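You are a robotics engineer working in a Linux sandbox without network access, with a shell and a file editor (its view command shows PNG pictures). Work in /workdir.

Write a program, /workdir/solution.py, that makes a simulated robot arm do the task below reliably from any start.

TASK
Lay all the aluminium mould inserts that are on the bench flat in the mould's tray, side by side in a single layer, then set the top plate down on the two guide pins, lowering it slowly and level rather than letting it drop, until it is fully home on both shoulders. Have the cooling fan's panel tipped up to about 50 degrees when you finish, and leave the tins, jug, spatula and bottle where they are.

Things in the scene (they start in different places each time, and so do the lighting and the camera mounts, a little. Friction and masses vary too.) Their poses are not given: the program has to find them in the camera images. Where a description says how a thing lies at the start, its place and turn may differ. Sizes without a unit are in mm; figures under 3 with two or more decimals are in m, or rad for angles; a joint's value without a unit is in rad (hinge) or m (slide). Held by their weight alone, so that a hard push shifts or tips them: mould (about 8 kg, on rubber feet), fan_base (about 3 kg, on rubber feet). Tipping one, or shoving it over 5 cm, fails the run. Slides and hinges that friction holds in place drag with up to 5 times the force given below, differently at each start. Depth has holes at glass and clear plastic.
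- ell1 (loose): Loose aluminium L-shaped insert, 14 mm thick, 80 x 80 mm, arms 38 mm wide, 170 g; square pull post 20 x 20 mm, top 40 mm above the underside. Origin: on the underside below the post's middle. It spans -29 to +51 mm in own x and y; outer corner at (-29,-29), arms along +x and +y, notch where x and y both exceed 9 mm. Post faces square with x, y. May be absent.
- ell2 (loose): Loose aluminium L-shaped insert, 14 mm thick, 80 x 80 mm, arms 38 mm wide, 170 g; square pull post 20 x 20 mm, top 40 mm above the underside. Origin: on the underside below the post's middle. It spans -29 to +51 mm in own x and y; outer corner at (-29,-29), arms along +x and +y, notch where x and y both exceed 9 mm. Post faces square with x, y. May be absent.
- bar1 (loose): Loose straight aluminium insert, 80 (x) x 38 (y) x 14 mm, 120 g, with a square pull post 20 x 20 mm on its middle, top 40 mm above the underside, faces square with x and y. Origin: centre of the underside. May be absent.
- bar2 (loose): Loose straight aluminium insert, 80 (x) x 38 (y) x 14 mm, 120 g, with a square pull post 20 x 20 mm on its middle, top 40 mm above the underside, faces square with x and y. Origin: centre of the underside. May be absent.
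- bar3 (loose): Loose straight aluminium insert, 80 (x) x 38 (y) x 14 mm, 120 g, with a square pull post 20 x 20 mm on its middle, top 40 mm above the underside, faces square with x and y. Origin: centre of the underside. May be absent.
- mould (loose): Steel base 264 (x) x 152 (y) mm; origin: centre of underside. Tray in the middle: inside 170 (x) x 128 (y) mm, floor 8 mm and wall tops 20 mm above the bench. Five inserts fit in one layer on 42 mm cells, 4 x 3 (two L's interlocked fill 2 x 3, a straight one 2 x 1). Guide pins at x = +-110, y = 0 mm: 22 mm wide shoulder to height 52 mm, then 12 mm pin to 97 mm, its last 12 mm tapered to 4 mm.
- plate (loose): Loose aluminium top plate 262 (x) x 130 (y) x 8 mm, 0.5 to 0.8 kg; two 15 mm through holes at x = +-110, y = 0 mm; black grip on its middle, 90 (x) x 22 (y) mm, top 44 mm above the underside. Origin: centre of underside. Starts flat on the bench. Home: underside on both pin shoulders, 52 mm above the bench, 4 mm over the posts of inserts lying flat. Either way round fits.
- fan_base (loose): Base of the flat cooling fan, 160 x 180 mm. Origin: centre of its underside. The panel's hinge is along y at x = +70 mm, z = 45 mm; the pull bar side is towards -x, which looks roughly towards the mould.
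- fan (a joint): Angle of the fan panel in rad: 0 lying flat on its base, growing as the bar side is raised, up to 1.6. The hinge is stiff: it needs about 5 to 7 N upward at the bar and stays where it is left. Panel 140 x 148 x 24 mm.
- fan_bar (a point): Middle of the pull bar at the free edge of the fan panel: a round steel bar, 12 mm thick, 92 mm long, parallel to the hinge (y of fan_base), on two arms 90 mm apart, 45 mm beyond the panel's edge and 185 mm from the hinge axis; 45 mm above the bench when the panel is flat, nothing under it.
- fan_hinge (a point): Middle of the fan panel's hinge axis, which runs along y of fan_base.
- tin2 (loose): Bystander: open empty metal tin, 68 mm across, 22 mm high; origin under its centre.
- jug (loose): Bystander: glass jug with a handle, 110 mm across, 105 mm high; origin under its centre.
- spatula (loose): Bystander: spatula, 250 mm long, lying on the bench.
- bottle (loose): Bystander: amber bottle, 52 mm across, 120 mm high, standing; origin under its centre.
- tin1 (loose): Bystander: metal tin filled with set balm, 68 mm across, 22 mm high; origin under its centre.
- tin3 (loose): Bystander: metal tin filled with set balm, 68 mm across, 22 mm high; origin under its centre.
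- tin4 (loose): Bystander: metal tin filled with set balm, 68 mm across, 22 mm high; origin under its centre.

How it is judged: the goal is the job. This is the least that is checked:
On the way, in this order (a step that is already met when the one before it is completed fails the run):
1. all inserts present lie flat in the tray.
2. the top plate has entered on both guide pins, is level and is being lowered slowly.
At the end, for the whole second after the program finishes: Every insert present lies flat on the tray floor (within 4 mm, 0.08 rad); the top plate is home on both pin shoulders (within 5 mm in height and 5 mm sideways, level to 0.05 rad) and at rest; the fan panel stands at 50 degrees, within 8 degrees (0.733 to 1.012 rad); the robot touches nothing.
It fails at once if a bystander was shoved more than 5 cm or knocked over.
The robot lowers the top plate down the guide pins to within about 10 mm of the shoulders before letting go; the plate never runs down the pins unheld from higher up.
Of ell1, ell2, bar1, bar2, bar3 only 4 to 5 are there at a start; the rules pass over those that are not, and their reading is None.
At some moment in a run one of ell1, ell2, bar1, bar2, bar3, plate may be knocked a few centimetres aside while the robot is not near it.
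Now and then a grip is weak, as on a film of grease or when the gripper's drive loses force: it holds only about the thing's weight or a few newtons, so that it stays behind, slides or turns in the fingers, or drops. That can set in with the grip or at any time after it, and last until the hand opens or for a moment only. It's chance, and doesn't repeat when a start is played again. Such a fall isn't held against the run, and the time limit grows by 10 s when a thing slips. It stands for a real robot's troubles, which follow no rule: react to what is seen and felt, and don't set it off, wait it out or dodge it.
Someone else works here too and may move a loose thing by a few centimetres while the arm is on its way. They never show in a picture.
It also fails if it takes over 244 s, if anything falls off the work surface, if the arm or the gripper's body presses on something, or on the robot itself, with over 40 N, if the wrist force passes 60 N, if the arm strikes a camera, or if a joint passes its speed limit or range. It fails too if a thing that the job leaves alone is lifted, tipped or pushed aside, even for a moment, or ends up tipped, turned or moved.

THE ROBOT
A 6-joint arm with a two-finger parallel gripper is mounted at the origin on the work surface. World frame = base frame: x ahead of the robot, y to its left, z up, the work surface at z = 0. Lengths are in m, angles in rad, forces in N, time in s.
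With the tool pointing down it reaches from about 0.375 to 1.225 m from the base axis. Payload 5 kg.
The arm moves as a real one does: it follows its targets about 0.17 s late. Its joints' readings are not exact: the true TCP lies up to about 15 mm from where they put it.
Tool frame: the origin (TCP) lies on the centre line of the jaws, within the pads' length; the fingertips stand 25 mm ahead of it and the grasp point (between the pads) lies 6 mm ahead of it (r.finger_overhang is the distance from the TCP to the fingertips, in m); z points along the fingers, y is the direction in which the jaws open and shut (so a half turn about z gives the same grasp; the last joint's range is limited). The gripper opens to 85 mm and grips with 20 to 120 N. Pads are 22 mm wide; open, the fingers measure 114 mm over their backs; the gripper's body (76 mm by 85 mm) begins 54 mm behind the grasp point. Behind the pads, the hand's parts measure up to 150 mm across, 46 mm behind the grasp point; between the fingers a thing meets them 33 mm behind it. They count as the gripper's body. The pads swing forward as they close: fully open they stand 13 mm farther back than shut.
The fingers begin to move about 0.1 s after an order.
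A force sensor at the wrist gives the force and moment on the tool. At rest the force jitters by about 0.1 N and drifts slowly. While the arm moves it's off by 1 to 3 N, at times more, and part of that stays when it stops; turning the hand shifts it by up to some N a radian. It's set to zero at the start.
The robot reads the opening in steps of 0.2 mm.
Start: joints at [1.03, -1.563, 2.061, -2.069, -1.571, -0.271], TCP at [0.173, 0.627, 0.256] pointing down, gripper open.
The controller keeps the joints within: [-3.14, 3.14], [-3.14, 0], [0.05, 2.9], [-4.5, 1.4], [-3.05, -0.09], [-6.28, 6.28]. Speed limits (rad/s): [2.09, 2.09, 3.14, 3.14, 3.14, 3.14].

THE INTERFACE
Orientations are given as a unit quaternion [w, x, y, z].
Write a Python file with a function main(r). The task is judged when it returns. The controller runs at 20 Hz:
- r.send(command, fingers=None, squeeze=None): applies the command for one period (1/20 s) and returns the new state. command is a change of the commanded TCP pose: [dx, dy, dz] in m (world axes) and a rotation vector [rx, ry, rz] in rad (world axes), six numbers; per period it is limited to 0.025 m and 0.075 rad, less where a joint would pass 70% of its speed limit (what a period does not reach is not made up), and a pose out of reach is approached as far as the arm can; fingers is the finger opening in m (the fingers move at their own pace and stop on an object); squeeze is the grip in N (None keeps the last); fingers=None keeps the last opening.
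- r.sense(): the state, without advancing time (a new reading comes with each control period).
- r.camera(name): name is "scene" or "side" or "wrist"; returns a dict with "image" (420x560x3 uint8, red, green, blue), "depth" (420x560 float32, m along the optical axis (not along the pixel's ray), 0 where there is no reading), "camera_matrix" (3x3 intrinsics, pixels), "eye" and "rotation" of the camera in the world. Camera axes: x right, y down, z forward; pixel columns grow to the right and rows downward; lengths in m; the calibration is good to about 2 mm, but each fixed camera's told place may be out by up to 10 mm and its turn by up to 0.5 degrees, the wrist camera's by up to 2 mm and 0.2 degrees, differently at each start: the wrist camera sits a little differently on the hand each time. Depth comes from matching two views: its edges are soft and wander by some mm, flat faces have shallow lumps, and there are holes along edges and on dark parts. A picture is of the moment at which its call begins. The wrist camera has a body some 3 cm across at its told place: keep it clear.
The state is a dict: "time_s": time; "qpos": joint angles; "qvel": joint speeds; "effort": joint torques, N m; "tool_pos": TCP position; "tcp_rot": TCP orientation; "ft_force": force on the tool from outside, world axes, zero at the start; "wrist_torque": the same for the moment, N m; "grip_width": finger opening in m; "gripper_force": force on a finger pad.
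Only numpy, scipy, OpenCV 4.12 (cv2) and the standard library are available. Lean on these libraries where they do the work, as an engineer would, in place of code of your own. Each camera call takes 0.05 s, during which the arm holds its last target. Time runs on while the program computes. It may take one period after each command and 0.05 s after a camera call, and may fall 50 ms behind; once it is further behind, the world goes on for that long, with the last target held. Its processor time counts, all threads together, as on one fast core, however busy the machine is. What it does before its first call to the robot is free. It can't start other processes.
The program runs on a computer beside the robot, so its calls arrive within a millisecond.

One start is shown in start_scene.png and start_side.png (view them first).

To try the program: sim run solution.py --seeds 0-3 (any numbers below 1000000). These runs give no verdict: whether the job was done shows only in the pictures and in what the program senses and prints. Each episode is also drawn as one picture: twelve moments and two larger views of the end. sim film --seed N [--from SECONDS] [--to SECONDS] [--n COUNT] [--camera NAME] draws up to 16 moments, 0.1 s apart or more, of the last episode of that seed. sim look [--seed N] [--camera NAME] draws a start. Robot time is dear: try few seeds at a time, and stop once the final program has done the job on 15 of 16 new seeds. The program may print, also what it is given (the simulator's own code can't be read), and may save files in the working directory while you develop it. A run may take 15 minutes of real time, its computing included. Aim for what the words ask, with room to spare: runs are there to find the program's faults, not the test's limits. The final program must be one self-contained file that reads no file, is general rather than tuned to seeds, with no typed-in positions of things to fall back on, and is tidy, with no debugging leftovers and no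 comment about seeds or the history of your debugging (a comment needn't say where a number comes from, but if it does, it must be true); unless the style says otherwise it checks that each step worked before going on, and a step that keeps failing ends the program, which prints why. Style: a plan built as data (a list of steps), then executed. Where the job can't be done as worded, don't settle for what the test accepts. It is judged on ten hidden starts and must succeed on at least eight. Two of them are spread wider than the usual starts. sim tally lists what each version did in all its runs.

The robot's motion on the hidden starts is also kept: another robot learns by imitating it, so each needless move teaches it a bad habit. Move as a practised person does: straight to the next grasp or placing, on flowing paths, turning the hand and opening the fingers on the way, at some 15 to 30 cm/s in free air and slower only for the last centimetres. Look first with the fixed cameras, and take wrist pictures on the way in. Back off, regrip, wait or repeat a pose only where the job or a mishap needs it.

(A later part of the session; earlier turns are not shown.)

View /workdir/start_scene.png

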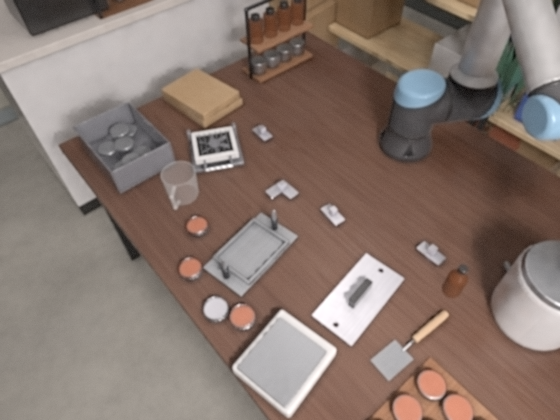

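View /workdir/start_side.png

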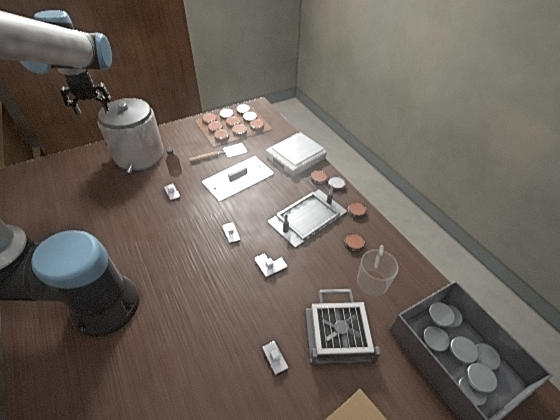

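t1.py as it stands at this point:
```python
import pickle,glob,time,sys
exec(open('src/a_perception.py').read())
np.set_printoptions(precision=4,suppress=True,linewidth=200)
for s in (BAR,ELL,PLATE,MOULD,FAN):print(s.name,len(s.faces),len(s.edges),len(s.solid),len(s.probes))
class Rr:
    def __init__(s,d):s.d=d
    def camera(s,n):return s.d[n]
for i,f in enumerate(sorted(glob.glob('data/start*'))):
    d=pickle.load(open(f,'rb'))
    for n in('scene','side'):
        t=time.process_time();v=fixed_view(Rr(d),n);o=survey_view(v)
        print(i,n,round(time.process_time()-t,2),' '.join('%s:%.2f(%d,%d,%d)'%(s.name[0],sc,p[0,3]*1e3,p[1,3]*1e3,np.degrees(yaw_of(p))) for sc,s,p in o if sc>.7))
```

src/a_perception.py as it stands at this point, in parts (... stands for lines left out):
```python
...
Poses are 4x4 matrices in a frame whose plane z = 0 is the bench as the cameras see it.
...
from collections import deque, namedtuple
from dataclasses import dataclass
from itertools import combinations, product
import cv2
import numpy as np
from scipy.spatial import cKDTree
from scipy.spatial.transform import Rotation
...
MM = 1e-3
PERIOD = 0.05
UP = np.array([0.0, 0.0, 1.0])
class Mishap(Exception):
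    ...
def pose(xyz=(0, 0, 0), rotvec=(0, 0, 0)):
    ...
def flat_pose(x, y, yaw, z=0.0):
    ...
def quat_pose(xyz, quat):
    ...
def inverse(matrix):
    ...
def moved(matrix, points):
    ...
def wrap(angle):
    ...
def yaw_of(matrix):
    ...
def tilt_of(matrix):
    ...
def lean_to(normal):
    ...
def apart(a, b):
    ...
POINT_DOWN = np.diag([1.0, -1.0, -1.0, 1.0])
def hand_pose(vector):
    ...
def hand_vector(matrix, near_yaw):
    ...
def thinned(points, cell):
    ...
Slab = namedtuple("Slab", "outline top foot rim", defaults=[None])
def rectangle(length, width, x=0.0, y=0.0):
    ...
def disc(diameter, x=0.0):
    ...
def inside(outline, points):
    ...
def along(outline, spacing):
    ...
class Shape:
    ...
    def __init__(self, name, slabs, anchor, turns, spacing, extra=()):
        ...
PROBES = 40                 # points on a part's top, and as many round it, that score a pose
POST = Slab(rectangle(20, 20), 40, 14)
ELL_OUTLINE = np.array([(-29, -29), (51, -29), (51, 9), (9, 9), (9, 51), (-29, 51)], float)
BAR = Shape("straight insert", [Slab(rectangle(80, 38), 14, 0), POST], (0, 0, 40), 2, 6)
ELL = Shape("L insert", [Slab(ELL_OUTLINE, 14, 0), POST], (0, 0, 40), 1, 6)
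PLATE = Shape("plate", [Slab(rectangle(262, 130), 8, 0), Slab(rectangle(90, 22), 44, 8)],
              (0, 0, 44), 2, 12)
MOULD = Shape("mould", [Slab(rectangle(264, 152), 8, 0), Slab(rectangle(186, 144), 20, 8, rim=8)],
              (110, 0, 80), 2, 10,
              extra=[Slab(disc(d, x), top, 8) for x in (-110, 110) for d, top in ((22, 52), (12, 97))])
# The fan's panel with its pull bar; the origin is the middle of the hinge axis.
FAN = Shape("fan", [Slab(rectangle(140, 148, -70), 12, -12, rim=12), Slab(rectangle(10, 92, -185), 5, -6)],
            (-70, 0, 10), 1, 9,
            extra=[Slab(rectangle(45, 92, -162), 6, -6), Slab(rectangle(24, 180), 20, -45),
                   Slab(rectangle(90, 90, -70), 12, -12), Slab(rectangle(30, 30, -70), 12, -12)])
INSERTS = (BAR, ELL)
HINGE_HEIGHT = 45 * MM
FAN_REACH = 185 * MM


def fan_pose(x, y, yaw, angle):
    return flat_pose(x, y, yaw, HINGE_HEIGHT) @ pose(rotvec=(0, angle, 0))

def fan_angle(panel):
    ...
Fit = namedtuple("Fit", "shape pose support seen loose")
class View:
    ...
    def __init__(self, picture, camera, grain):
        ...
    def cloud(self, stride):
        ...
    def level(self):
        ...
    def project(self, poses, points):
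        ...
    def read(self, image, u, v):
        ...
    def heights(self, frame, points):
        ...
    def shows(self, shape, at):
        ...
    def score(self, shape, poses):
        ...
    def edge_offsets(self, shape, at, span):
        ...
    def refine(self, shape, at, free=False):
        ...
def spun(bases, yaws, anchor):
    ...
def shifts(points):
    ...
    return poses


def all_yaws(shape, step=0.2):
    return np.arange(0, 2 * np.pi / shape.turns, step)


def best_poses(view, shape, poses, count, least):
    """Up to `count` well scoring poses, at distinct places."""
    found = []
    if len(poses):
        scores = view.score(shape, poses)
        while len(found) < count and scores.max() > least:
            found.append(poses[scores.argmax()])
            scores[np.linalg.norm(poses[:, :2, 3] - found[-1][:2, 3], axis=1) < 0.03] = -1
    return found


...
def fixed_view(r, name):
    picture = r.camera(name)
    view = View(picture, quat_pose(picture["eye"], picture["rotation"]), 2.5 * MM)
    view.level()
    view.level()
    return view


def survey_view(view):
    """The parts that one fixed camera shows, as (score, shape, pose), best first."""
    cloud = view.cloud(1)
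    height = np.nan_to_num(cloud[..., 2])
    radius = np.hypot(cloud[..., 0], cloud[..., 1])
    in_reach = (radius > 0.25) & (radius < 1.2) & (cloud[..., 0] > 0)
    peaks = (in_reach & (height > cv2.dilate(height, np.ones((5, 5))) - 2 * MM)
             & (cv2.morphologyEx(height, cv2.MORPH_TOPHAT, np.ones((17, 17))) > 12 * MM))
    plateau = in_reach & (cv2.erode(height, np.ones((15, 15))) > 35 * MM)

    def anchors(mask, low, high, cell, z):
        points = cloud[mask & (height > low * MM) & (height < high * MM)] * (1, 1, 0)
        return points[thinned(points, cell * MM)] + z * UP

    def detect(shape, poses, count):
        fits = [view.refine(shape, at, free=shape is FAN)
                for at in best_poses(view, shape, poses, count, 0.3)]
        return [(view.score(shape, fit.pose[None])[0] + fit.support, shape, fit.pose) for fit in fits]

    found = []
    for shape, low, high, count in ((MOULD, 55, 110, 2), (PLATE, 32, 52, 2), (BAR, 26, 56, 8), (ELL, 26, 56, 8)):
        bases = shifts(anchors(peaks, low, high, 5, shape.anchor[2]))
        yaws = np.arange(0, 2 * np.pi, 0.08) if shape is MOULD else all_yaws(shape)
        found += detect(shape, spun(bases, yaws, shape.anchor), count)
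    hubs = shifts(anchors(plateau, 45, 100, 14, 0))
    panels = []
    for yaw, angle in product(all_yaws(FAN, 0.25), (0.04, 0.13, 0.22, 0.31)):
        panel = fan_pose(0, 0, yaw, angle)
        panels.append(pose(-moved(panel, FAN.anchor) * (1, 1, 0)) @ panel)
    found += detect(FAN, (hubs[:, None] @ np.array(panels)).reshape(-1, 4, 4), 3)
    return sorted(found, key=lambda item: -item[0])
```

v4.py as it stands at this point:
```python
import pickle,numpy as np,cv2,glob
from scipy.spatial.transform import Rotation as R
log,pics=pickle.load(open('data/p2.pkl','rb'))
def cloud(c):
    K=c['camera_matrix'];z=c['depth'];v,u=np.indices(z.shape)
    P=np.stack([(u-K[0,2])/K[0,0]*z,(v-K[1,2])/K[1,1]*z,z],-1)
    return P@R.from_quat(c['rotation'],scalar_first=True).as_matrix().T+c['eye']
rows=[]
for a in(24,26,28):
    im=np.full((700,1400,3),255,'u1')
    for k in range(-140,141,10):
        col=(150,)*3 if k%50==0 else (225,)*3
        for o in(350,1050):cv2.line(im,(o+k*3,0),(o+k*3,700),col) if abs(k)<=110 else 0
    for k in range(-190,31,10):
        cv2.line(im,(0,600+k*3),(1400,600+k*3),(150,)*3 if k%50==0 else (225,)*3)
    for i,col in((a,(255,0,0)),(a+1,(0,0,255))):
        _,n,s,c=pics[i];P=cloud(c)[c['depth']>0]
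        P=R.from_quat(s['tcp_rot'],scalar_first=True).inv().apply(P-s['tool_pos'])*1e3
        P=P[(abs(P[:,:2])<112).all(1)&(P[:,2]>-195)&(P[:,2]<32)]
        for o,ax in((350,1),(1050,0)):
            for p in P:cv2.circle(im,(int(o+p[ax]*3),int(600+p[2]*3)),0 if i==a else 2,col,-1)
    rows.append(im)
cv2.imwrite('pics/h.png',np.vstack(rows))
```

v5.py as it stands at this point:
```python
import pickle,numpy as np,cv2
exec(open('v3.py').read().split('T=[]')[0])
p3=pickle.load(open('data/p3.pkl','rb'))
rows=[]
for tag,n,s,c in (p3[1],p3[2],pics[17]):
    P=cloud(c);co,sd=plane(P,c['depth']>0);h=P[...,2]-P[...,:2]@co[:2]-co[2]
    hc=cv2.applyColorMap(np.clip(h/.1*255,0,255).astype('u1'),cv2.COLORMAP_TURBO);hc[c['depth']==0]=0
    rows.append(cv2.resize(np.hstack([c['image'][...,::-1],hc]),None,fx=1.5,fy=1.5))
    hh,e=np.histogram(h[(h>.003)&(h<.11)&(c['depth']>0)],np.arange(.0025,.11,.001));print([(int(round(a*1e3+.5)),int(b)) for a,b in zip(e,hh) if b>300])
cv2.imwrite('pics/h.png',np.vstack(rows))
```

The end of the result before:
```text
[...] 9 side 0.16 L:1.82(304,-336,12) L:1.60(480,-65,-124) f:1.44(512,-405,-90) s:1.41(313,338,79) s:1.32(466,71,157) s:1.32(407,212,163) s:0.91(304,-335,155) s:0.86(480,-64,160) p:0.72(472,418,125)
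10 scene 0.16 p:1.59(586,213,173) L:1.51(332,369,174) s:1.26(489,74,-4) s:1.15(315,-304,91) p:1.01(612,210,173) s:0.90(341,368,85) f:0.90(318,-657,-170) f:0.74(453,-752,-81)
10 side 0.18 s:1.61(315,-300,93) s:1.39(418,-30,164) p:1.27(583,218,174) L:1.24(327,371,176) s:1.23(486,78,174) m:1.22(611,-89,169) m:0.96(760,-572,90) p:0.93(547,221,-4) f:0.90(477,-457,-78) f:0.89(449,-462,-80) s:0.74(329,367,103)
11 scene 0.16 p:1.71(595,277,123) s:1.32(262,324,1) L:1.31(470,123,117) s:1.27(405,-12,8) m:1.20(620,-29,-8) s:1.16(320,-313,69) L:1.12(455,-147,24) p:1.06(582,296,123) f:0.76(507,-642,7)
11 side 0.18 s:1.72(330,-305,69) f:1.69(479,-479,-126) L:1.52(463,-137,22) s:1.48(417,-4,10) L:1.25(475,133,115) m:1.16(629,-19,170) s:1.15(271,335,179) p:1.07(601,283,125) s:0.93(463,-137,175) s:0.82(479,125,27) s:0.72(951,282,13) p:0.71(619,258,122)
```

```bash
cd /workdir; python3 - <<'E'
s=open('src/a_perception.py').read()
s=s[:s.index('def survey_view')]
s+='''def candidates(view):
    """Places where one fixed camera may show a part, as (shape, pose)."""
    cloud = view.cloud(1)
    height = np.nan_to_num(cloud[..., 2])
    radius = np.hypot(cloud[..., 0], cloud[..., 1])
    in_reach = (radius > 0.25) & (radius < 1.2) & (cloud[..., 0] > 0)
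    peaks = (in_reach & (height > cv2.dilate(height, np.ones((5, 5))) - 2 * MM)
             & (cv2.morphologyEx(height, cv2.MORPH_TOPHAT, np.ones((17, 17))) > 12 * MM))
    plateau = in_reach & (cv2.erode(height, np.ones((15, 15))) > 35 * MM)

    def anchors(mask, low, high, cell):
        points = cloud[mask & (height > low * MM) & (height < high * MM)] * (1, 1, 0)
        return points[thinned(points, cell * MM)]

    def detect(shape, poses, count):
        return [(shape, at) for at in best_poses(view, shape, np.reshape(poses, (-1, 4, 4)), count, 0.1)]

    found = []
    for shape, count in ((PLATE, 2), (BAR, 8), (ELL, 8)):
        bases = shifts(anchors(peaks, 26, 56, 5) + shape.anchor)
        found += detect(shape, spun(bases, all_yaws(shape), shape.anchor), count)
    pins = anchors(peaks, 45, 110, 8)
    pairs = [pins[list(pair)] for pair in cKDTree(pins).query_pairs(PIN_SPACING + 0.02)]
    found += detect(MOULD, [flat_pose(*(a + b)[:2] / 2, np.arctan2(*(b - a)[1::-1]))
                            for a, b in pairs if np.hypot(*(b - a)[:2]) > PIN_SPACING - 0.02], 4)
    panels = [fan_pose(0, 0, yaw, angle)
              for yaw, angle in product(all_yaws(FAN, 0.16), np.arange(0.02, 0.45, 0.08))]
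    panels = np.array([pose(-moved(panel, FAN.anchor) * (1, 1, 0)) @ panel for panel in panels])
    hubs = anchors(plateau, 45, 100, 12)
    for panel, top in zip(panels, moved_by_each(panels, FAN.anchor)[:, 2]):
        pass
    return found + detect(FAN, shifts(hubs)[:, None] @ panels, 4)


def rated(view, shape, at):
    """A rough pose polished in one fixed view, as (merit, pose); a true part rates about 1 or more."""
    fit = view.refine(shape, best_poses(view, shape, nudged(at, 0.01, 0.004, 0.1, 0.05), 1, -2)[0], shape is FAN)
    return view.score(shape, fit.pose[None])[0] + fit.support * min(1, 2 * fit.seen), fit.pose


def survey(views):
    """The parts on the bench as (shape, pose). The two views are brought into agreement too."""
    sightings = [[(*rated(view, shape, at), shape) for shape, at in candidates(view)] for view in views]
    gaps = [a[1][:3, 3] - b[1][:3, 3] for a, b in product(*sightings)
            if a[2] is b[2] and min(a[0], b[0]) > 1 and apart(a[1], b[1]) < 0.04]
    gap = np.median(gaps, axis=0) * (1, 1, 0) if gaps else np.zeros(3)
    for view, share in zip(views, (-0.5, 0.5)):
        view.camera = pose(gap * share) @ view.camera
    ranked = []
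    for seen, other, share in zip(sightings, views[::-1], (-0.5, 0.5)):
        for merit, at, shape in seen:
            if merit > 0.6:
                at = pose(gap * share) @ at
                ranked.append((merit + 0.5 * max(0, rated(other, shape, at)[0]), shape, at))
    parts = []
    for merit, shape, at in sorted(ranked, key=lambda item: (item[1] in INSERTS, -item[0])):
        single = shape not in INSERTS and any(shape is other for other, _ in parts)
        clash = any(apart(at, where) < 0.04 for _, where in parts)
        if DEBUG: print('   ', shape.name, round(merit, 2), (at[:2, 3]*1e3).round(), round(yaw_of(at),2), 'x' if single or clash else '') if not (single and merit<1.0) and not(clash and merit<1.3) else 0
        if merit > 1.2 and not single and not clash:
            parts.append((shape, at))
    return parts
'''
s=s.replace('''    for panel, top in zip(panels, moved_by_each(panels, FAN.anchor)[:, 2]):
        pass
''','')
s=s.replace('''def best_poses(''','''def nudged(at, reach, step, turn, turn_step):
    """A grid of poses round `at`, shifted along the bench and turned about the vertical."""
    offsets = np.linspace(-reach, reach, 2 * round(reach / step) + 1)
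    grid = np.dstack([*np.meshgrid(offsets, offsets), np.zeros((len(offsets),) * 2)]).reshape(-1, 3)
    yaws = np.linspace(-turn, turn, 2 * round(turn / turn_step) + 1)
    return spun(shifts(grid + at[:3, 3]), yaws, np.zeros(3)) @ pose(-at[:3, 3]) @ at


def best_poses(''')
s=s.replace('HINGE_HEIGHT = 45','PIN_SPACING = 220 * MM\nHINGE_HEIGHT = 45')
open('src/a_perception.py','w').write(s)
E
cat > t1.py <<'E'
import pickle,glob,time,sys
DEBUG=1
exec(open('src/a_perception.py').read())
np.set_printoptions(precision=4,suppress=True,linewidth=200)
class Rr:
    def __init__(s,d):s.d=d
    def camera(s,n):return s.d[n]
for i,f in enumerate(sorted(glob.glob('data/start*'))):
    d=pickle.load(open(f,'rb'))
    t=time.process_time();o=survey([fixed_view(Rr(d),n) for n in('scene','side')])
    print(i,round(time.process_time()-t,2),[s.name[0] for s,p in o],[round(fan_angle(p),2) for s,p in o if s is FAN])
E
OMP_NUM_THREADS=1 python3 t1.py
```

```text
    plate 2.31 [556. 285.] 1.39 
    plate 2.28 [556. 288.] 1.39 x
    fan 2.2 [ 477. -486.] -1.67 
    plate 2.16 [555. 282.] 1.4 x
    mould 1.79 [696.  35.] 0.01 
    plate 1.59 [561. 315.] 1.4 x
    fan 1.17 [ 485. -394.] 1.52 x
    fan 1.07 [ 432. -664.] -1.63 x
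    fan 1.05 [ 324. -664.] -3.0 x
    straight insert 2.37 [ 300. -297.] 0.49 
    L insert 2.22 [ 407. -211.] 1.45 
    straight insert 2.2 [321. 277.] 0.39 
    straight insert 2.19 [ 304. -297.] 0.5 x
    L insert 2.1 [ 502. -118.] -1.43 
    L insert 2.07 [ 503. -116.] -1.47 x
    L insert 2.05 [ 407. -213.] 1.37 x
    straight insert 2.02 [326. 277.] 0.27 x
    straight insert 1.83 [461.  86.] 2.18 
    straight insert 1.7 [462.  86.] 2.22 x
    straight insert 1.35 [ 395. -219.] -0.11 x
    straight insert 1.31 [ 420. -206.] 1.58 x
    L insert 0.96 [ 544. -464.] 1.54 
    L insert 0.93 [ 418. -463.] -0.05 
    L insert 0.76 [932. 423.] 1.33 
    straight insert 0.66 [ 429. -474.] 3.08 
0 1.06 ['p', 'f', 'm', 's', 'L', 's', 'L', 's'] [np.float64(0.04)]
    plate 2.5 [540. 411.] -0.01 
    plate 2.23 [537. 412.] -0.0 x
    fan 1.89 [ 585. -334.] -1.71 
    plate 1.77 [510. 411.] -0.01 x
    mould 1.52 [573. -49.] -0.26 
    plate 1.52 [504. 412.] 3.13 x
    fan 1.26 [ 499. -632.] 0.12 x
    fan 1.06 [ 310. -656.] -3.02 x
    fan 1.01 [ 437. -757.] -1.49 x
    straight insert 2.1 [392. 108.] -3.14 
    straight insert 2.09 [392. 108.] 3.09 x
    L insert 1.99 [ 448. -197.] 1.46 
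    L insert 1.93 [498. 243.] -2.07 
    L insert 1.91 [498. 244.] -2.07 x
    straight insert 1.88 [ 353. -291.] 2.27 
    straight insert 1.73 [302. 365.] 1.15 
    straight insert 1.58 [ 353. -286.] 2.32 x
    L insert 1.54 [ 449. -194.] 1.45 x
    straight insert 1.4 [495. 242.] 0.78 x
    straight insert 1.34 [ 435. -205.] -0.11 x
    straight insert 1.11 [ 536. -319.] 3.01 
    L insert 1.1 [ 527. -309.] -0.13 
    straight insert 0.83 [912. 274.] 0.25 
    straight insert 0.8 [ 653. -343.] 1.44 
1 1.01 ['p', 'f', 'm', 's', 'L', 'L', 's', 's'] [np.float64(0.08)]
    plate 2.43 [491. 275.] 0.02 
    plate 2.4 [491. 274.] 0.04 x
    fan 2.1 [ 513. -474.] -1.98 
    plate 1.65 [521. 276.] -3.12 x
    mould 1.57 [620. -36.] 0.13 
    plate 1.51 [461. 273.] 0.03 x
    fan 1.17 [ 321. -653.] -3.0 x
    straight insert 2.16 [ 465. -198.] 1.63 
    L insert 2.13 [400.  16.] -2.78 
    L insert 2.08 [401.  18.] -2.82 x
    L insert 2.05 [416. 121.] 2.06 
    straight insert 2.03 [ 465. -200.] 1.65 x
    straight insert 2.01 [285. 321.] 2.72 
    straight insert 1.99 [ 396. -326.] 1.88 
    L insert 1.94 [418. 121.] 2.02 x
    straight insert 1.8 [286. 321.] -0.24 x
    straight insert 1.69 [ 391. -322.] 1.74 x
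    straight insert 1.31 [399.  17.] -0.11 x
    L insert 0.8 [932. 433.] 1.27 
2 1.09 ['p', 'f', 'm', 's', 'L', 'L', 's', 's'] [np.float64(0.02)]
    plate 2.53 [621. 290.] 1.56 
    fan 2.05 [ 563. -438.] -1.32 
    plate 2.01 [621. 274.] 1.55 x
    plate 1.86 [621. 299.] 1.56 x
    plate 1.76 [621. 262.] 1.55 x
    mould 1.7 [719.  18.] 0.1 
    fan 1.04 [ 325. -666.] -3.01 x
    fan 1.02 [ 428. -576.] 1.72 x
    L insert 2.3 [423. 265.] 0.19 
    straight insert 2.21 [ 343. -308.] 2.97 
    L insert 2.19 [423. 265.] 0.16 x
    straight insert 2.16 [ 390. -117.] -0.2 
    straight insert 2.08 [ 392. -119.] -0.21 x
    straight insert 2.05 [ 345. -312.] -0.13 x
    straight insert 1.96 [424. 124.] 2.67 
    L insert 1.94 [499. -23.] -1.58 
    L insert 1.89 [499. -23.] -1.64 x
    straight insert 1.87 [426. 124.] 2.71 x
    straight insert 1.39 [490. -32.] 1.56 x
    L insert 0.84 [928. 425.] 1.29 
3 0.99 ['p', 'f', 'm', 'L', 's', 's', 's', 'L'] [np.float64(0.14)]
    plate 2.44 [405. 345.] 0.87 
    plate 2.27 [407. 346.] 0.87 x
    fan 2.18 [ 485. -464.] -2.15 
    mould 1.87 [620. -87.] 0.04 
    mould 1.86 [620. -89.] 0.05 x
    plate 1.85 [420. 363.] 0.86 x
    plate 1.63 [426. 369.] 0.87 x
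    fan 1.12 [ 329. -665.] -3.0 x
    fan 1.11 [ 517. -637.] 0.15 x
    straight insert 2.22 [ 408. -223.] 1.14 
    straight insert 2.14 [ 408. -220.] 1.09 x
    straight insert 1.98 [429.  56.] 0.65 
    L insert 1.96 [485. 520.] 2.76 
    straight insert 1.91 [529.  54.] 1.68 
    straight insert 1.87 [428.  54.] 0.73 x
    straight insert 1.87 [527.  55.] 1.65 x
    straight insert 1.39 [490. 507.] 1.25 x
    straight insert 0.85 [923. 270.] 0.19 
    straight insert 0.79 [ 878. -658.] 0.06 
4 1.08 ['p', 'f', 'm', 's', 's', 'L', 's'] [np.float64(0.12)]
    plate 2.25 [531. 400.] 2.87 
    plate 1.87 [530. 400.] -0.23 x
    fan 1.86 [ 482. -432.] -1.5 
    mould 1.73 [626. -63.] -0.15 
    mould 1.7 [627. -63.] -0.13 x
    plate 1.53 [504. 407.] 2.87 x
    fan 1.11 [ 320. -670.] -2.98 x
    straight insert 2.26 [ 305. -351.] 0.6 
    straight insert 2.01 [ 305. -350.] 0.56 x
    L insert 2.0 [424. -88.] 0.72 
    L insert 1.98 [436. 110.] 0.24 
    straight insert 1.95 [438. 261.] 0.05 
    straight insert 1.93 [440. 263.] 0.07 x
    L insert 1.92 [424. -88.] 0.72 x
    straight insert 1.92 [ 389. -187.] 2.19 
    L insert 1.91 [439. 109.] 0.36 x
    straight insert 1.88 [ 390. -189.] 2.24 x
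5 0.93 ['p', 'f', 'm', 's', 'L', 'L', 's', 's'] [np.float64(0.11)]
    plate 2.33 [597. 341.] 1.07 
    fan 1.96 [ 536. -482.] -2.13 
    plate 1.95 [601. 341.] 1.08 x
    mould 1.8 [684. -69.] 0.07 
    mould 1.73 [684. -70.] 0.07 x
    fan 1.69 [ 540. -486.] -2.11 x
    plate 1.65 [581. 314.] 1.07 x
    plate 1.63 [586. 320.] 1.05 x
    fan 1.46 [ 526. -475.] -2.15 x
    L insert 2.1 [ 396. -214.] 3.1 
    L insert 1.97 [425. 146.] 1.07 
    L insert 1.96 [423. 146.] 1.07 x
    straight insert 1.92 [369. 225.] 0.23 
    straight insert 1.91 [477. -60.] 0.02 
    straight insert 1.85 [475. -61.] 2.99 x
    L insert 1.84 [ 399. -213.] 3.01 x
    straight insert 1.75 [372. 227.] -2.99 x
    straight insert 1.72 [522.  63.] 0.32 
    straight insert 1.7 [524.  63.] 0.31 x
    straight insert 1.43 [ 405. -225.] 1.57 x
    straight insert 1.31 [ 407. -225.] 1.45 x
6 1.06 ['p', 'f', 'm', 'L', 'L', 's', 's', 's'] [np.float64(0.03)]
    plate 2.39 [583. 329.] 1.5 
    plate 2.06 [581. 327.] 1.5 x
    fan 2.05 [ 460. -453.] -1.55 
    mould 1.83 [599.  -1.] -0.16 
    mould 1.73 [603.   1.] -0.14 x
    plate 1.68 [582. 302.] 1.51 x
    L insert 2.12 [ 408. -120.] -0.63 
    straight insert 2.04 [ 322. -267.] 0.94 
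    L insert 1.95 [395. 269.] -1.62 
    L insert 1.89 [395. 269.] -1.61 x
    L insert 1.88 [ 406. -120.] -0.56 x
    straight insert 1.83 [ 318. -268.] 1.04 x
    straight insert 1.82 [456. 165.] 2.22 
    straight insert 1.75 [ 485. -223.] 2.37 
    straight insert 1.69 [456. 163.] 2.33 x
    straight insert 1.56 [ 477. -223.] 2.33 x
    straight insert 1.41 [406. 278.] 3.13 x
    straight insert 1.34 [386. 259.] 1.57 x
    straight insert 1.33 [ 408. -120.] 2.22 x
    L insert 1.17 [783. 251.] 0.18 
7 0.9 ['p', 'f', 'm', 'L', 's', 'L', 's', 's'] [np.float64(0.12)]
    plate 2.25 [525. 224.] 2.85 
    fan 2.2 [ 613. -326.] -1.37 
    plate 2.05 [525. 221.] 2.83 x
    plate 1.93 [538. 220.] 2.85 x
    mould 1.79 [661. -33.] 0.16 
    fan 1.03 [ 508. -639.] 0.16 x
    L insert 2.06 [ 407. -216.] -0.25 
    straight insert 1.89 [447. -93.] -3.11 
    straight insert 1.89 [445. -92.] -0.04 x
    L insert 1.76 [ 407. -214.] -0.34 x
    straight insert 1.73 [422.  94.] 2.3 
    straight insert 1.71 [278. 331.] 2.88 
    straight insert 1.66 [421.  93.] 2.27 x
    straight insert 1.39 [280. 330.] 2.88 x
    straight insert 0.99 [ 666. -308.] 0.16 
    straight insert 0.97 [ 683. -315.] 1.28 
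    straight insert 0.67 [ 656. -194.] 1.77 
8 0.93 ['p', 'f', 'm', 'L', 's', 's', 's'] [np.float64(-0.01)]
    plate 2.24 [497. 389.] 2.17 
    fan 1.79 [ 513. -408.] -1.59 
    mould 1.71 [655.  61.] 0.1 
    mould 1.53 [654.  60.] 0.1 x
    plate 1.52 [478. 407.] 2.19 x
    plate 1.41 [480. 414.] 2.17 x
    L insert 2.39 [ 304. -339.] 0.22 
    straight insert 2.19 [317. 335.] 1.44 
    L insert 2.15 [480. -68.] -2.17 
    straight insert 2.14 [314. 336.] 1.39 x
    straight insert 2.11 [470.  69.] 2.74 
    L insert 2.06 [ 304. -336.] 0.24 x
    straight insert 2.06 [466.  69.] 2.75 x
    L insert 1.86 [479. -67.] -2.24 x
    straight insert 1.85 [408. 210.] 2.84 
    straight insert 1.71 [408. 210.] 2.81 x
    straight insert 1.2 [ 462. -401.] 3.12 
    L insert 0.67 [ 451. -394.] 0.02 
9 0.98 ['p', 'f', 'm', 'L', 's', 'L', 's', 's'] [np.float64(0.05)]
    fan 2.25 [ 493. -458.] -1.42 
    plate 2.22 [585. 216.] 3.03 
    plate 2.03 [585. 216.] 3.05 x
    mould 1.54 [614. -92.] -0.18 
    plate 1.49 [611. 213.] 3.03 x
    plate 1.33 [549. 219.] -0.07 x
    fan 1.08 [ 319. -654.] -2.98 x
    straight insert 2.2 [ 317. -302.] 1.63 
    L insert 2.13 [331. 371.] 3.04 
    L insert 2.0 [329. 369.] 3.09 x
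    straight insert 1.96 [ 314. -302.] 1.59 x
    straight insert 1.87 [488.  77.] -0.08 
    straight insert 1.82 [489.  76.] 3.04 x
    straight insert 1.75 [420. -33.] 2.86 
    straight insert 1.52 [423. -33.] -0.21 x
    straight insert 1.5 [339. 360.] 1.5 x
    straight insert 1.3 [337. 358.] 1.6 x
    straight insert 0.95 [ 562. -447.] 1.18 
    straight insert 0.72 [ 551. -398.] 1.67 
10 1.06 ['f', 'p', 'm', 's', 'L', 's', 's'] [np.float64(0.05)]
    plate 2.21 [600. 281.] 2.16 
    fan 2.09 [ 476. -484.] -2.2 
    plate 1.93 [597. 279.] 2.2 x
    mould 1.81 [626. -26.] -0.14 
    plate 1.38 [586. 302.] 2.16 x
    fan 1.12 [ 325. -668.] -2.96 x
    fan 1.05 [ 460. -762.] -1.4 x
    straight insert 2.33 [ 327. -310.] 1.21 
    straight insert 2.1 [413.  -8.] 0.18 
    L insert 2.08 [ 459. -141.] 0.39 
    straight insert 2.02 [ 325. -309.] 1.21 x
    straight insert 2.0 [410.  -8.] 0.15 x
    L insert 1.96 [475. 127.] 2.05 
    straight insert 1.95 [267. 329.] 0.03 
    straight insert 1.91 [267. 332.] 3.13 x
    L insert 1.9 [471. 130.] 2.01 x
    L insert 1.86 [ 461. -143.] 0.44 x
    straight insert 1.4 [465. 116.] 0.47 x
    straight insert 1.3 [ 460. -142.] 3.02 x
    straight insert 0.74 [946. 279.] 0.25 
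11 0.98 ['p', 'f', 'm', 's', 's', 'L', 'L', 's'] [np.float64(0.13)]
```

```bash
cd /workdir; cat > t2.py <<'E'
import pickle,glob,time,sys
DEBUG=0
exec(open('src/a_perception.py').read())
np.set_printoptions(precision=2,suppress=True,linewidth=200)
def cal(s,c):
    H=quat_pose(s['tool_pos'],s['tcp_rot']);mount=inverse(H)@quat_pose(c['eye'],c['rotation'])
    P=View(c,mount,MM).cloud(1).reshape(-1,3);w=s['grip_width']/2
    P=P[(P[:,2]>-.020)&(P[:,2]<.004)&(abs(P[:,0])<.016)&(abs(abs(P[:,1])-w)<.012)]
    ys=[np.median(P[(P[:,0]<.006)&(P[:,0]>-.006)&(abs(P[:,1]-k*w)<.004),1]) for k in(1,-1)]
    xs=[np.median(P[(abs(P[:,1]-y-k*.0033)<.0015)&(P[:,0]>.005),0]) for k,y in zip((1,-1),ys)]
    return np.array([np.mean(xs),np.mean(ys),xs[0]-xs[1],ys[0]-ys[1]-2*w])*1e3
for f in sorted(glob.glob('data/start*')):
    d=pickle.load(open(f,'rb'));print(cal(d['s'],d['wrist']))
log,pics=pickle.load(open('data/p2.pkl','rb'));pics+=pickle.load(open('data/p3.pkl','rb'))
e=cal(*pics[0][2:]);print('cal',e,[cal(*pics[i][2:]) for i in(2,12,20,24)])
G=[(PLATE,flat_pose(.556,.285,1.39)),(MOULD,flat_pose(.696,.035,0)),(ELL,flat_pose(.502,-.118,-1.43)),(BAR,flat_pose(.461,.086,2.18)),(FAN,fan_pose(.477,-.486,-1.67,.04))]
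for sh,g in G:
  for i,(tag,n,s,c) in enumerate(pics):
    if n!='wrist':continue
    H=quat_pose(s['tool_pos'],s['tcp_rot']);mount=pose((-(e[0]-11)*MM,-e[1]*MM,0))@inverse(H)@quat_pose(c['eye'],c['rotation'])
    t=time.process_time()
    v=View(c,H@mount,MM);C=v.level();H2=C@H
    v.camera=pose((H-H2)[:3,3]*(1,1,0))@v.camera
    if v.shows(sh,g)<.3:continue
    t1=time.process_time()
    p=best_poses(v,sh,nudged(g,.03,.005,.1,.05),1,-1)[0];t2=time.process_time()
    f=v.refine(sh,p,sh is FAN);t3=time.process_time();f6=v.refine(sh,f.pose,True)
    print(sh.name[:5],i,s['tool_pos'],round(yaw_of(H),1),'|',f.pose[:2,3]*1e3,round(yaw_of(f.pose),4),np.array([v.score(sh,f.pose[None])[0],f.support,f.seen,f.loose*1e3]),'|',f6.pose[:3,3]*1e3,f6.pose[2,:2]*100,np.diff([t,t1,t2,t3])*1e3)
E
OMP_NUM_THREADS=1 python3 t2.py
```

```text
[10.34 -1.42  0.15  0.1 ]
[9.97 0.67 0.12 0.06]
[ 9.8   0.13 -0.13 -0.3 ]
[12.62  0.4  -0.19 -0.14]
[11.45  0.12 -0.06 -0.31]
[11.55  0.05  0.21 -0.03]
[11.03  0.59  0.01  0.17]
[11.02 -0.66  0.17 -0.03]
[10.55 -0.73 -0.18  0.06]
[11.31  0.67 -0.05 -0.18]
[10.14 -1.31  0.07 -0.02]
[ 9.69  0.45 -0.03 -0.07]
cal [10.37 -1.37  0.1   0.09] [array([10.35, -1.39, -0.27,  0.03], dtype=float32), array([10.6 , -1.48,  0.06,  1.35], dtype=float32), array([10.43, -1.32, -0.2 ,  0.22], dtype=float32), array([10.37, -1.37,  0.1 ,  0.03], dtype=float32)]
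plate 2 [0.53 0.41 0.22] 0.0 | [555.7  279.23] 1.3889 [0.84 0.99 0.79 0.27] | [555.69 279.24  -0.02] [0.01 0.02] [1.9  1.74 1.96]
plate 3 [0.53 0.41 0.19] 0.0 | [555.29 278.9 ] 1.3872 [0.79 1.   0.73 0.27] | [555.29 278.91  -0.05] [0.01 0.12] [2.18 1.75 2.1 ]
plate 4 [0.53 0.41 0.14] 0.0 | [554.69 278.6 ] 1.3881 [0.7  1.   0.62 0.28] | [554.69 278.6   -0.  ] [-0.02  0.11] [2.06 1.54 1.82]
plate 5 [0.53 0.41 0.12] -0.0 | [554.71 278.45] 1.3901 [0.6  1.   0.55 0.28] | [554.73 278.44   0.04] [0.02 0.08] [2.07 1.65 1.85]
plate 6 [0.53 0.41 0.1 ] -0.0 | [556.47 289.91] 1.3891 [0.54 0.63 0.5  2.24] | [556.46 289.92  -0.02] [0.01 0.05] [2.07 1.95 2.36]
plate 7 [0.52 0.36 0.11] 0.0 | [554.33 278.75] 1.3901 [0.72 1.   0.7  0.27] | [554.33 278.73   0.02] [0.02 0.02] [1.93 1.65 1.77]
plate 8 [0.51 0.3  0.13] 0.0 | [554.15 279.03] 1.3864 [0.89 1.   0.85 0.22] | [554.16 279.05   0.  ] [-0.03  0.1 ] [1.91 1.47 1.76]
plate 9 [0.5  0.26 0.15] -0.0 | [554.19 279.25] 1.3869 [0.88 1.   0.86 0.21] | [554.18 279.24  -0.03] [0.   0.06] [2.04 1.62 1.75]
plate 10 [0.5  0.24 0.15] -0.0 | [554.21 279.13] 1.3876 [0.86 1.   0.84 0.21] | [554.21 279.14  -0.03] [-0.02  0.09] [1.94 1.47 1.7 ]
plate 11 [0.5  0.24 0.08] -0.0 | [550.66 264.38] 1.3877 [0.61 0.66 0.62 2.24] | [550.65 264.38  -0.02] [0.01 0.06] [1.96 1.78 1.83]
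plate 12 [0.5  0.24 0.08] 1.5 | [551.29 269.97] 1.3873 [0.51 0.78 0.52 2.24] | [551.29 269.97   0.01] [ 0.05 -0.07] [2.1  1.59 1.75]
plate 30 [0.5  0.1  0.33] 0.0 | [555.89 279.49] 1.3879 [0.84 1.   0.83 0.27] | [555.89 279.49  -0.02] [-0.01  0.07] [1.61 1.46 1.69]
mould 14 [0.46 0.05 0.15] 1.4 | [689.97  27.56] -0.0165 [0.24 1.   0.3  0.43] | [690.02  27.63   0.73] [ 0.53 -0.04] [1.67 1.4  2.04]
mould 15 [0.52 0.   0.18] 1.4 | [690.3   27.51] -0.0188 [0.44 1.   0.36 0.29] | [690.35  27.58   0.44] [0.2  0.05] [1.81 1.4  2.02]
mould 16 [ 0.56 -0.03  0.2 ] 1.3 | [690.36  27.54] -0.0166 [0.39 1.   0.33 0.23] | [690.42  27.66   0.28] [0.05 0.07] [2.14 1.5  2.15]
mould 17 [ 0.57 -0.04  0.2 ] 1.3 | [690.57  27.44] -0.0173 [0.4  1.   0.33 0.22] | [690.63  27.54   0.21] [-0.03 -0.09] [2.01 1.45 1.95]
mould 18 [ 0.57 -0.04  0.13] 1.3 | [689.87  27.74] -0.0188 [0.34 1.   0.28 0.28] | [689.93  27.87   0.39] [ 0.17 -0.03] [1.96 1.45 1.96]
mould 19 [ 0.57 -0.04  0.15] -0.3 | [690.13  27.72] -0.0128 [0.34 1.   0.41 0.25] | [690.24  27.7    0.33] [0.09 0.03] [1.89 1.41 2.01]
mould 20 [ 0.57 -0.04  0.15] -1.8 | [689.83  27.7 ] -0.0141 [0.39 0.97 0.51 0.18] | [689.84  27.69   0.2 ] [-0.01 -0.06] [1.96 1.42 1.92]
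mould 21 [ 0.6  -0.16  0.2 ] -1.8 | [689.83  15.  ] -0.0154 [0.2  0.28 0.24 2.24] | [689.51  16.54  -1.74] [-2.22 -0.06] [1.9  1.42 1.86]
mould 22 [ 0.6  -0.16  0.2 ] -0.1 | [690.66  28.02] -0.0145 [0.33 1.   0.35 0.25] | [690.81  28.04   0.48] [0.19 0.19] [1.81 1.49 1.88]
mould 30 [0.5  0.1  0.33] 0.0 | [692.36  26.24] -0.0195 [0.39 1.   0.36 0.36] | [692.45  26.19   0.59] [ 0.34 -0.19] [1.71 1.45 2.03]
L ins 14 [0.46 0.05 0.15] 1.4 | [493.21 -93.47] -1.5093 [0.16 0.16 0.26 2.48] | [492.87 -97.27  -2.87] [20.98 -2.8 ] [1.94 1.57 1.8 ]
L ins 15 [0.52 0.   0.18] 1.4 | [ 496.89 -120.59] -1.4359 [0.56 0.98 0.89 0.25] | [ 496.91 -120.57   -0.04] [-0.15  0.32] [1.99 1.48 1.67]
L ins 16 [ 0.56 -0.03  0.2 ] 1.3 | [ 497.13 -120.2 ] -1.4504 [0.29 0.97 0.51 0.3 ] | [ 497.15 -120.05    0.13] [-0.39  0.22] [2.01 1.43 1.69]
L ins 17 [ 0.57 -0.04  0.2 ] 1.3 | [ 497.33 -120.6 ] -1.4389 [0.34 1.   0.5  0.3 ] | [ 497.33 -120.58    0.07] [0.29 0.38] [2.   1.41 1.54]
L ins 18 [ 0.57 -0.04  0.13] 1.3 | [ 496.25 -119.91] -1.4386 [0.12 1.   0.33 0.34] | [ 496.25 -119.84    0.15] [0.59 0.06] [1.86 1.37 1.47]
L ins 19 [ 0.57 -0.04  0.15] -0.3 | [ 496.7  -120.68] -1.4401 [0.72 0.98 0.88 0.25] | [ 496.73 -120.65    0.05] [-0.17  0.15] [1.74 1.5  1.54]
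L ins 20 [ 0.57 -0.04  0.15] -1.8 | [ 496.34 -121.04] -1.4356 [0.68 1.   0.78 0.32] | [ 496.39 -121.05    0.1 ] [0.02 0.2 ] [1.92 1.48 1.56]
L ins 21 [ 0.6  -0.16  0.2 ] -1.8 | [ 496.93 -121.  ] -1.435 [0.75 1.   1.   0.23] | [ 496.97 -121.     -0.  ] [0.06 0.35] [1.93 1.44 1.51]
L ins 22 [ 0.6  -0.16  0.2 ] -0.1 | [ 497.17 -120.63] -1.4394 [0.47 0.98 0.69 0.26] | [ 497.23 -120.68   -0.07] [0.5  1.02] [2.46 1.52 1.62]
L ins 23 [ 0.6  -0.16  0.14] -0.1 | [ 496.71 -120.24] -1.439 [0.41 1.   0.51 0.37] | [ 496.74 -120.21    0.02] [-0.23  0.25] [1.84 1.33 1.51]
L ins 30 [0.5  0.1  0.33] 0.0 | [ 498.88 -121.64] -1.439 [0.66 1.   1.   0.24] | [ 498.92 -121.7    -0.11] [0.34 0.76] [1.64 1.36 1.55]
strai 9 [0.5  0.26 0.15] -0.0 | [458.05  79.94] 2.1597 [0.35 1.   0.4  0.62] | [458.06  79.95   0.  ] [ 0.04 -0.2 ] [1.58 1.44 1.57]
strai 10 [0.5  0.24 0.15] -0.0 | [458.32  80.16] 2.1586 [0.51 1.   0.6  0.43] | [458.33  80.14  -0.  ] [-0.13 -0.08] [1.75 1.41 1.5 ]
strai 13 [0.39 0.11 0.12] 1.5 | [457.07  81.37] 2.1761 [0.81 1.   1.   0.32] | [457.07  81.39   0.02] [ 0.06 -0.06] [1.81 1.48 1.52]
strai 14 [0.46 0.05 0.15] 1.4 | [457.25  81.69] 2.1699 [1.   1.   1.   0.32] | [457.33  81.7   -0.05] [-0.19 -0.56] [1.84 1.34 1.44]
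strai 15 [0.52 0.   0.18] 1.4 | [457.79  81.55] 2.1727 [0.94 1.   0.95 0.32] | [457.81  81.58   0.09] [ 0.18 -0.11] [1.78 1.39 1.44]
strai 16 [ 0.56 -0.03  0.2 ] 1.3 | [458.07  81.53] 2.1722 [0.82 1.   0.93 0.33] | [458.14  81.58  -0.02] [-0.11 -0.62] [1.89 1.4  1.52]
strai 17 [ 0.57 -0.04  0.2 ] 1.3 | [458.15  81.63] 2.1712 [0.8  1.   0.93 0.33] | [458.13  81.64   0.01] [0.16 0.04] [1.89 1.36 1.48]
strai 18 [ 0.57 -0.04  0.13] 1.3 | [457.01  82.17] 2.1827 [0.57 1.   0.52 0.53] | [456.93  82.14   0.15] [0.15 0.94] [1.89 1.49 1.73]
strai 19 [ 0.57 -0.04  0.15] -0.3 | [491.  56.] 2.18 [0.16 0.   0.03 2.98] | [490.99  56.03  -1.54] [ 6.31 -2.39] [1.78 1.44 1.39]
strai 20 [ 0.57 -0.04  0.15] -1.8 | [457.28  81.65] 2.1671 [0.6  1.   0.6  0.39] | [457.23  81.52   0.03] [-0.05  1.2 ] [1.75 1.33 1.43]
strai 21 [ 0.6  -0.16  0.2 ] -1.8 | [436.  56.] 2.23 [0.12 0.   0.19 2.98] | [436.  56.   0.] [0. 0.] [1.73 1.26 1.36]
strai 22 [ 0.6  -0.16  0.2 ] -0.1 | [457.03  81.51] 2.1891 [0.47 0.95 0.36 0.8 ] | [457.03  81.55   0.13] [ 0.16 -0.37] [1.73 1.29 1.41]
strai 30 [0.5  0.1  0.33] 0.0 | [459.93  80.89] 2.1675 [0.89 0.98 0.95 0.33] | [459.87  80.88  -0.18] [0.12 0.32] [1.8  1.53 1.56]
fan 22 [ 0.6  -0.16  0.2 ] -0.1 | [ 475.45 -490.88] -1.6438 [0.33 0.85 0.15 2.19] | [ 472.93 -490.66   48.15] [-4.84 -0.3 ] [1.67 1.53 2.15]
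fan 24 [ 0.3  -0.42  0.55] 0.3 | [ 472.75 -494.08] -1.6609 [0.38 0.85 0.45 0.43] | [ 472.74 -494.07   45.34] [-5.96  0.5 ] [2.11 1.97 2.51]
fan 26 [ 0.3  -0.42  0.55] 0.3 | [ 472.75 -494.79] -1.6615 [0.39 0.74 0.45 0.44] | [ 472.73 -494.77   45.19] [-5.97  0.27] [2.15 1.61 2.2 ]
fan 28 [ 0.3  -0.42  0.55] 0.4 | [ 472.5  -494.55] -1.6663 [0.39 0.79 0.45 0.44] | [ 472.51 -494.54   44.95] [-6.07  0.02] [2.24 1.48 2.04]
fan 31 [ 0.55 -0.42  0.2 ] -1.3 | [ 470.82 -491.37] -1.6503 [0.62 0.69 0.78 0.37] | [ 471.06 -492.01   45.06] [-6.28  0.06] [1.67 1.53 2.09]
fan 32 [ 0.53 -0.36  0.14] -1.3 | [ 469.81 -489.77] -1.6597 [0.36 0.94 0.56 0.46] | [ 469.79 -489.79   44.9 ] [-6.51  0.07] [1.71 1.46 1.94]
```

```bash
cd /workdir; cat >> t2.py <<'E'
print('----')
for sh,g,ids in((MOULD,G[1][1],(17,19,20)),(FAN,G[4][1],(31,32)),(PLATE,G[0][1],(8,9)),(ELL,G[2][1],(19,21)),(BAR,G[3][1],(13,14))):
  for i in ids:
    tag,n,s,c=pics[i];v=View(c,quat_pose(c['eye'],c['rotation']),MM);v.level()
    p=best_poses(v,sh,nudged(g,.03,.005,.1,.05),1,-1)[0];f=v.refine(sh,p,sh is FAN)
    m,o,vis=v.edge_offsets(sh,f.pose,.007)
    key=[(round(e[2]*1e3),int(nn[0]),int(nn[1]),round(e@nn*1e3)) for e,nn in zip(sh.edges,sh.normals)]
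    print(sh.name,i)
    for k in sorted(set(key)):
        mk=np.array([kk==k for kk in key])&vis
        if mk.any():print('  ',k,o[mk]*1e3)
E
python3 t2.py | sed -n '/----/,$p'
```

```text
----
mould 17
   (8, -1, 0, 132) [ 0.02 -0.29 -0.05  0.38 -0.74 -0.05 -0.21  0.4  -0.41 -0.74  0.24  0.44 -0.22  0.04]
   (8, 0, -1, 76) [ 0.08 -0.54  0.02 -0.4 ]
   (20, -1, 0, 93) [ 0.37 -0.22  0.04  0.4   0.04  0.27 -0.31 -0.03  0.17  0.13  0.39  0.27 -0.38]
   (20, 0, -1, 72) [ 0.54  0.45 -0.08 -0.52 -0.26  0.35  0.4   0.4  -0.04 -0.61 -0.61 -0.51  0.36  0.32  0.17 -0.15 -0.37  0.23]
mould 19
   (8, -1, 0, 132) [-1.35 -0.98 -0.44 -0.99 -0.41  0.03 -0.94 -0.44  0.66 -0.47 -0.76]
   (8, 0, -1, 76) [ 0.76 -0.9  -0.21 -0.27 -0.43  0.11 -0.18  0.2  -0.04 -0.11  0.   -0.73 -0.14 -0.3 ]
   (8, 0, 1, 76) [-0.73 -0.83 -1.2  -0.75]
   (20, -1, 0, 93) [-0.16  0.23  0.38  0.06  0.21  0.43  0.5   0.58  0.53  0.53  0.29  0.41  0.57  0.73]
   (20, 0, -1, 72) [-0.09 -0.54  0.33  0.23 -0.26 -0.    0.24  0.09  0.13 -0.02]
   (20, 0, 1, 72) [ 0.26 -0.24 -0.03  0.91  0.02  0.34  0.2   0.06]
mould 20
   (8, -1, 0, 132) [-0.28 -0.28 -0.06 -0.1   0.04 -0.11  0.25  0.29 -0.2   0.44 -0.39 -0.34  0.28 -0.37 -0.02]
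   (8, 0, -1, 76) [-0.26 -0.22 -0.27 -0.29 -0.31 -0.66 -0.18 -0.19 -0.64 -0.33  0.34  0.23 -0.23  0.09 -0.42  0.39 -0.33 -0.25 -0.47 -0.09 -0.22]
   (8, 0, 1, 76) [-1.55 -0.87 -1.84]
   (20, -1, 0, 93) [ 0.12  0.61 -0.06 -0.13  0.26 -0.58  0.02  0.65  0.39]
   (20, 0, -1, 72) [ 0.04 -0.16 -0.16  0.59 -0.02 -0.09  0.25 -0.05 -0.04  0.57  0.39  0.2  -0.14  0.33  0.01  0.41  0.29]
   (20, 0, 1, 72) [ 0.45  0.35 -0.02 -0.22  0.53]
   (20, 1, 0, 93) [0.27  nan 0.34 1.35]
fan 31
   (5, -1, 0, 190) [ 0.32  0.36 -0.45  0.2   0.16 -0.44  0.19]
   (5, 0, 1, 46) [3.26]
   (5, 1, 0, -180) [-2.08 -1.66 -0.16 -1.33 -0.58 -0.9   1.09]
   (12, -1, 0, 140) [1.01 0.74  nan 1.24 1.53 1.54 1.74]
   (12, 0, -1, 74) [-0.39 -0.35 -1.14 -0.38 -0.51 -0.36  0.   -0.55  0.77 -0.38  0.4   0.29   nan   nan]
   (12, 0, 1, 74) [-0.68 -0.68 -0.29 -0.62 -0.26 -0.24 -0.34 -0.14 -0.55 -0.2  -0.15  0.12  0.94  0.42  0.37]
   (12, 1, 0, 0) [5.89 3.47 1.84 2.01 1.93 2.23 2.16 2.39 2.56 2.35 2.55 2.8  2.55 3.41 2.76 3.38]
fan 32
   (5, -1, 0, 190) [-0.99 -0.92 -0.53 -1.38 -1.04 -0.91]
   (5, 0, 1, 46) [1.95]
   (5, 1, 0, -180) [ 0.74 -0.33 -0.56 -0.45   nan]
   (12, -1, 0, 140) [0.37 0.36 1.   0.67 0.55 0.29 0.06 0.52 0.97  nan 0.37 0.19 0.45]
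   (12, 0, -1, 74) [ 0.3   0.17 -0.05 -0.07 -0.16 -0.65]
   (12, 0, 1, 74) [-0.39 -0.07 -0.01  0.35  0.09 -0.53  0.02 -0.42  0.09  0.13 -0.94 -0.4  -0.33]
   (12, 1, 0, 0) [0.8  0.54 0.21]
plate 8
   (8, -1, 0, 131) [ 0.09  0.24  0.51  0.37 -0.04  0.29 -0.15]
   (8, 0, -1, 65) [-0.11 -0.03 -0.12 -0.27 -0.22  0.28 -0.48  0.08 -0.14 -0.15 -0.23 -0.06  0.05]
   (8, 0, 1, 65) [ 0.12 -0.26 -0.02 -0.06  0.11 -0.55  0.55 -0.3   0.16 -0.19  0.43  0.47  0.49  0.3  -0.28  0.2   0.19  0.32  0.37 -0.13 -0.48 -0.13]
   (8, 1, 0, 131) [-0.16  0.2   0.12  0.18  0.23  0.19 -0.47 -0.26  0.29  0.32]
   (44, -1, 0, 45) [-0.62 -0.85]
   (44, 0, -1, 11) [ 0.24 -0.02 -0.16 -0.38  0.16  0.09  0.08 -0.33]
   (44, 0, 1, 11) [-0.52 -0.5  -0.6  -0.49 -0.25 -1.14 -0.17 -0.55]
   (44, 1, 0, 45) [-0.43 -0.35]
plate 9
   (8, -1, 0, 131) [-0.36 -0.08  0.11 -0.16 -0.62  0.01 -0.5   0.14 -0.71 -0.45 -0.21]
   (8, 0, -1, 65) [-0.26  0.25  0.36 -0.07  0.01  0.11 -0.25 -0.5  -0.44  0.05 -0.32]
   (8, 0, 1, 65) [-0.23 -0.22  0.1  -0.06  0.05  0.14 -0.44  0.12 -0.33  0.47  0.11  0.75 -0.05 -0.21  0.19 -0.2  -0.18 -0.29 -0.32 -0.09  0.2   0.31]
   (8, 1, 0, 131) [-0.59 -0.21 -0.55 -0.1   0.09  0.14 -0.03 -0.44  0.04]
   (44, -1, 0, 45) [ 0.16 -0.28]
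   (44, 0, -1, 11) [-0.22  0.09  0.56  0.44 -0.51 -0.16  0.29 -0.21]
   (44, 0, 1, 11) [-0.09 -0.17 -0.03  0.22 -0.58 -0.1  -0.51 -0.57]
   (44, 1, 0, 45) [-0.53 -0.82]
L insert 19
   (14, -1, 0, 29) [-0.27 -0.2  -0.05  0.17  0.13 -0.07 -0.02]
   (14, 0, -1, 29) [-0.8  -0.15  0.01 -1.13 -0.68 -1.06 -1.07  0.04 -0.46]
   (14, 0, 1, 9) [-0.25 -0.31 -0.13 -0.02 -0.22 -0.56 -0.47]
   (14, 0, 1, 51) [-0.56 -0.43 -0.03 -0.4  -0.31 -0.26]
   (14, 1, 0, 9) [  nan -0.23  0.33 -0.17 -0.32  0.1   0.84]
   (14, 1, 0, 51) [-0.15 -0.54 -0.17  0.25 -0.2  -0.75]
   (40, -1, 0, 10) [-0.26  0.08  0.1   0.28 -0.13]
   (40, 0, -1, 10) [ 0.11  0.1  -0.34 -0.46 -0.57]
   (40, 0, 1, 10) [-0.39 -0.27 -0.22 -0.3  -0.46]
   (40, 1, 0, 10) [-0.33  0.36  0.35  0.21 -0.04]
L insert 21
   (14, -1, 0, 29) [-0.83 -0.18  0.4  -0.3  -0.26 -0.44  0.2   0.14 -0.31  0.14 -0.38 -0.29 -0.58]
   (14, 0, -1, 29) [-0.78 -0.54 -0.44 -0.46  0.22  0.03 -0.27 -0.77 -0.6  -0.76 -0.37 -0.52 -0.23]
   (14, 0, 1, 9) [-0.3  -0.35 -0.06 -0.05 -0.37 -0.99 -0.31]
   (14, 0, 1, 51) [-0.74 -0.48 -0.32 -0.11 -0.19 -0.11]
   (14, 1, 0, 9) [-0.42 -0.33 -0.37 -0.59 -0.14  0.04  0.33]
   (14, 1, 0, 51) [ 0.13 -0.08  0.41 -0.26 -0.28 -0.6 ]
   (40, -1, 0, 10) [0.01 0.15 0.48 0.56 0.43]
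   (40, 0, -1, 10) [-0.35 -0.11  0.08 -0.22 -0.61]
   (40, 0, 1, 10) [-1.   -1.01 -0.64  0.18 -0.3 ]
   (40, 1, 0, 10) [-0.66 -0.4  -0.12  0.13 -0.41]
straight insert 13
   (14, -1, 0, 40) [-0.73 -0.38 -0.69 -0.82 -0.36 -0.13]
   (14, 0, -1, 19) [ 0.19  0.13 -0.15 -0.25 -0.32 -0.39  0.21 -0.21 -0.23 -0.39 -0.   -0.44 -0.58]
   (14, 0, 1, 19) [-0.38 -0.41 -0.12 -0.37 -0.11 -0.04 -0.48 -0.32 -0.18 -0.15  0.04 -0.   -0.07]
   (14, 1, 0, 40) [-0.73 -0.68 -0.15 -0.2  -0.47 -0.45]
   (40, -1, 0, 10) [-0.57 -0.45 -0.77 -0.38 -0.59]
   (40, 0, -1, 10) [0.4  0.46 0.38 0.17 0.42]
   (40, 0, 1, 10) [0.34 0.48 0.46 0.56 0.54]
   (40, 1, 0, 10) [-0.61 -0.62 -0.6  -0.57 -0.93]
straight insert 14
   (14, -1, 0, 40) [ 0.34 -0.24 -0.17  0.28 -0.1  -0.65]
   (14, 0, -1, 19) [-0.46 -0.04  0.51  0.21  0.41  0.51  0.21 -0.12 -0.17 -0.27 -0.22  0.27 -0.21]
   (14, 0, 1, 19) [-0.46 -0.17 -0.41 -0.8   0.6  -0.33  0.04  0.42  0.16  0.58 -0.62 -0.27 -0.22]
   (14, 1, 0, 40) [-0.03 -0.42 -0.12 -0.34  0.02 -0.52]
   (40, -1, 0, 10) [-0.3  -0.32 -0.44 -0.12 -0.12]
   (40, 0, -1, 10) [-0.5   0.06 -0.09  0.12  0.09]
   (40, 0, 1, 10) [0.28 0.35 0.41 0.65 0.76]
   (40, 1, 0, 10) [-0.13  0.06 -0.03 -0.21 -0.15]
```

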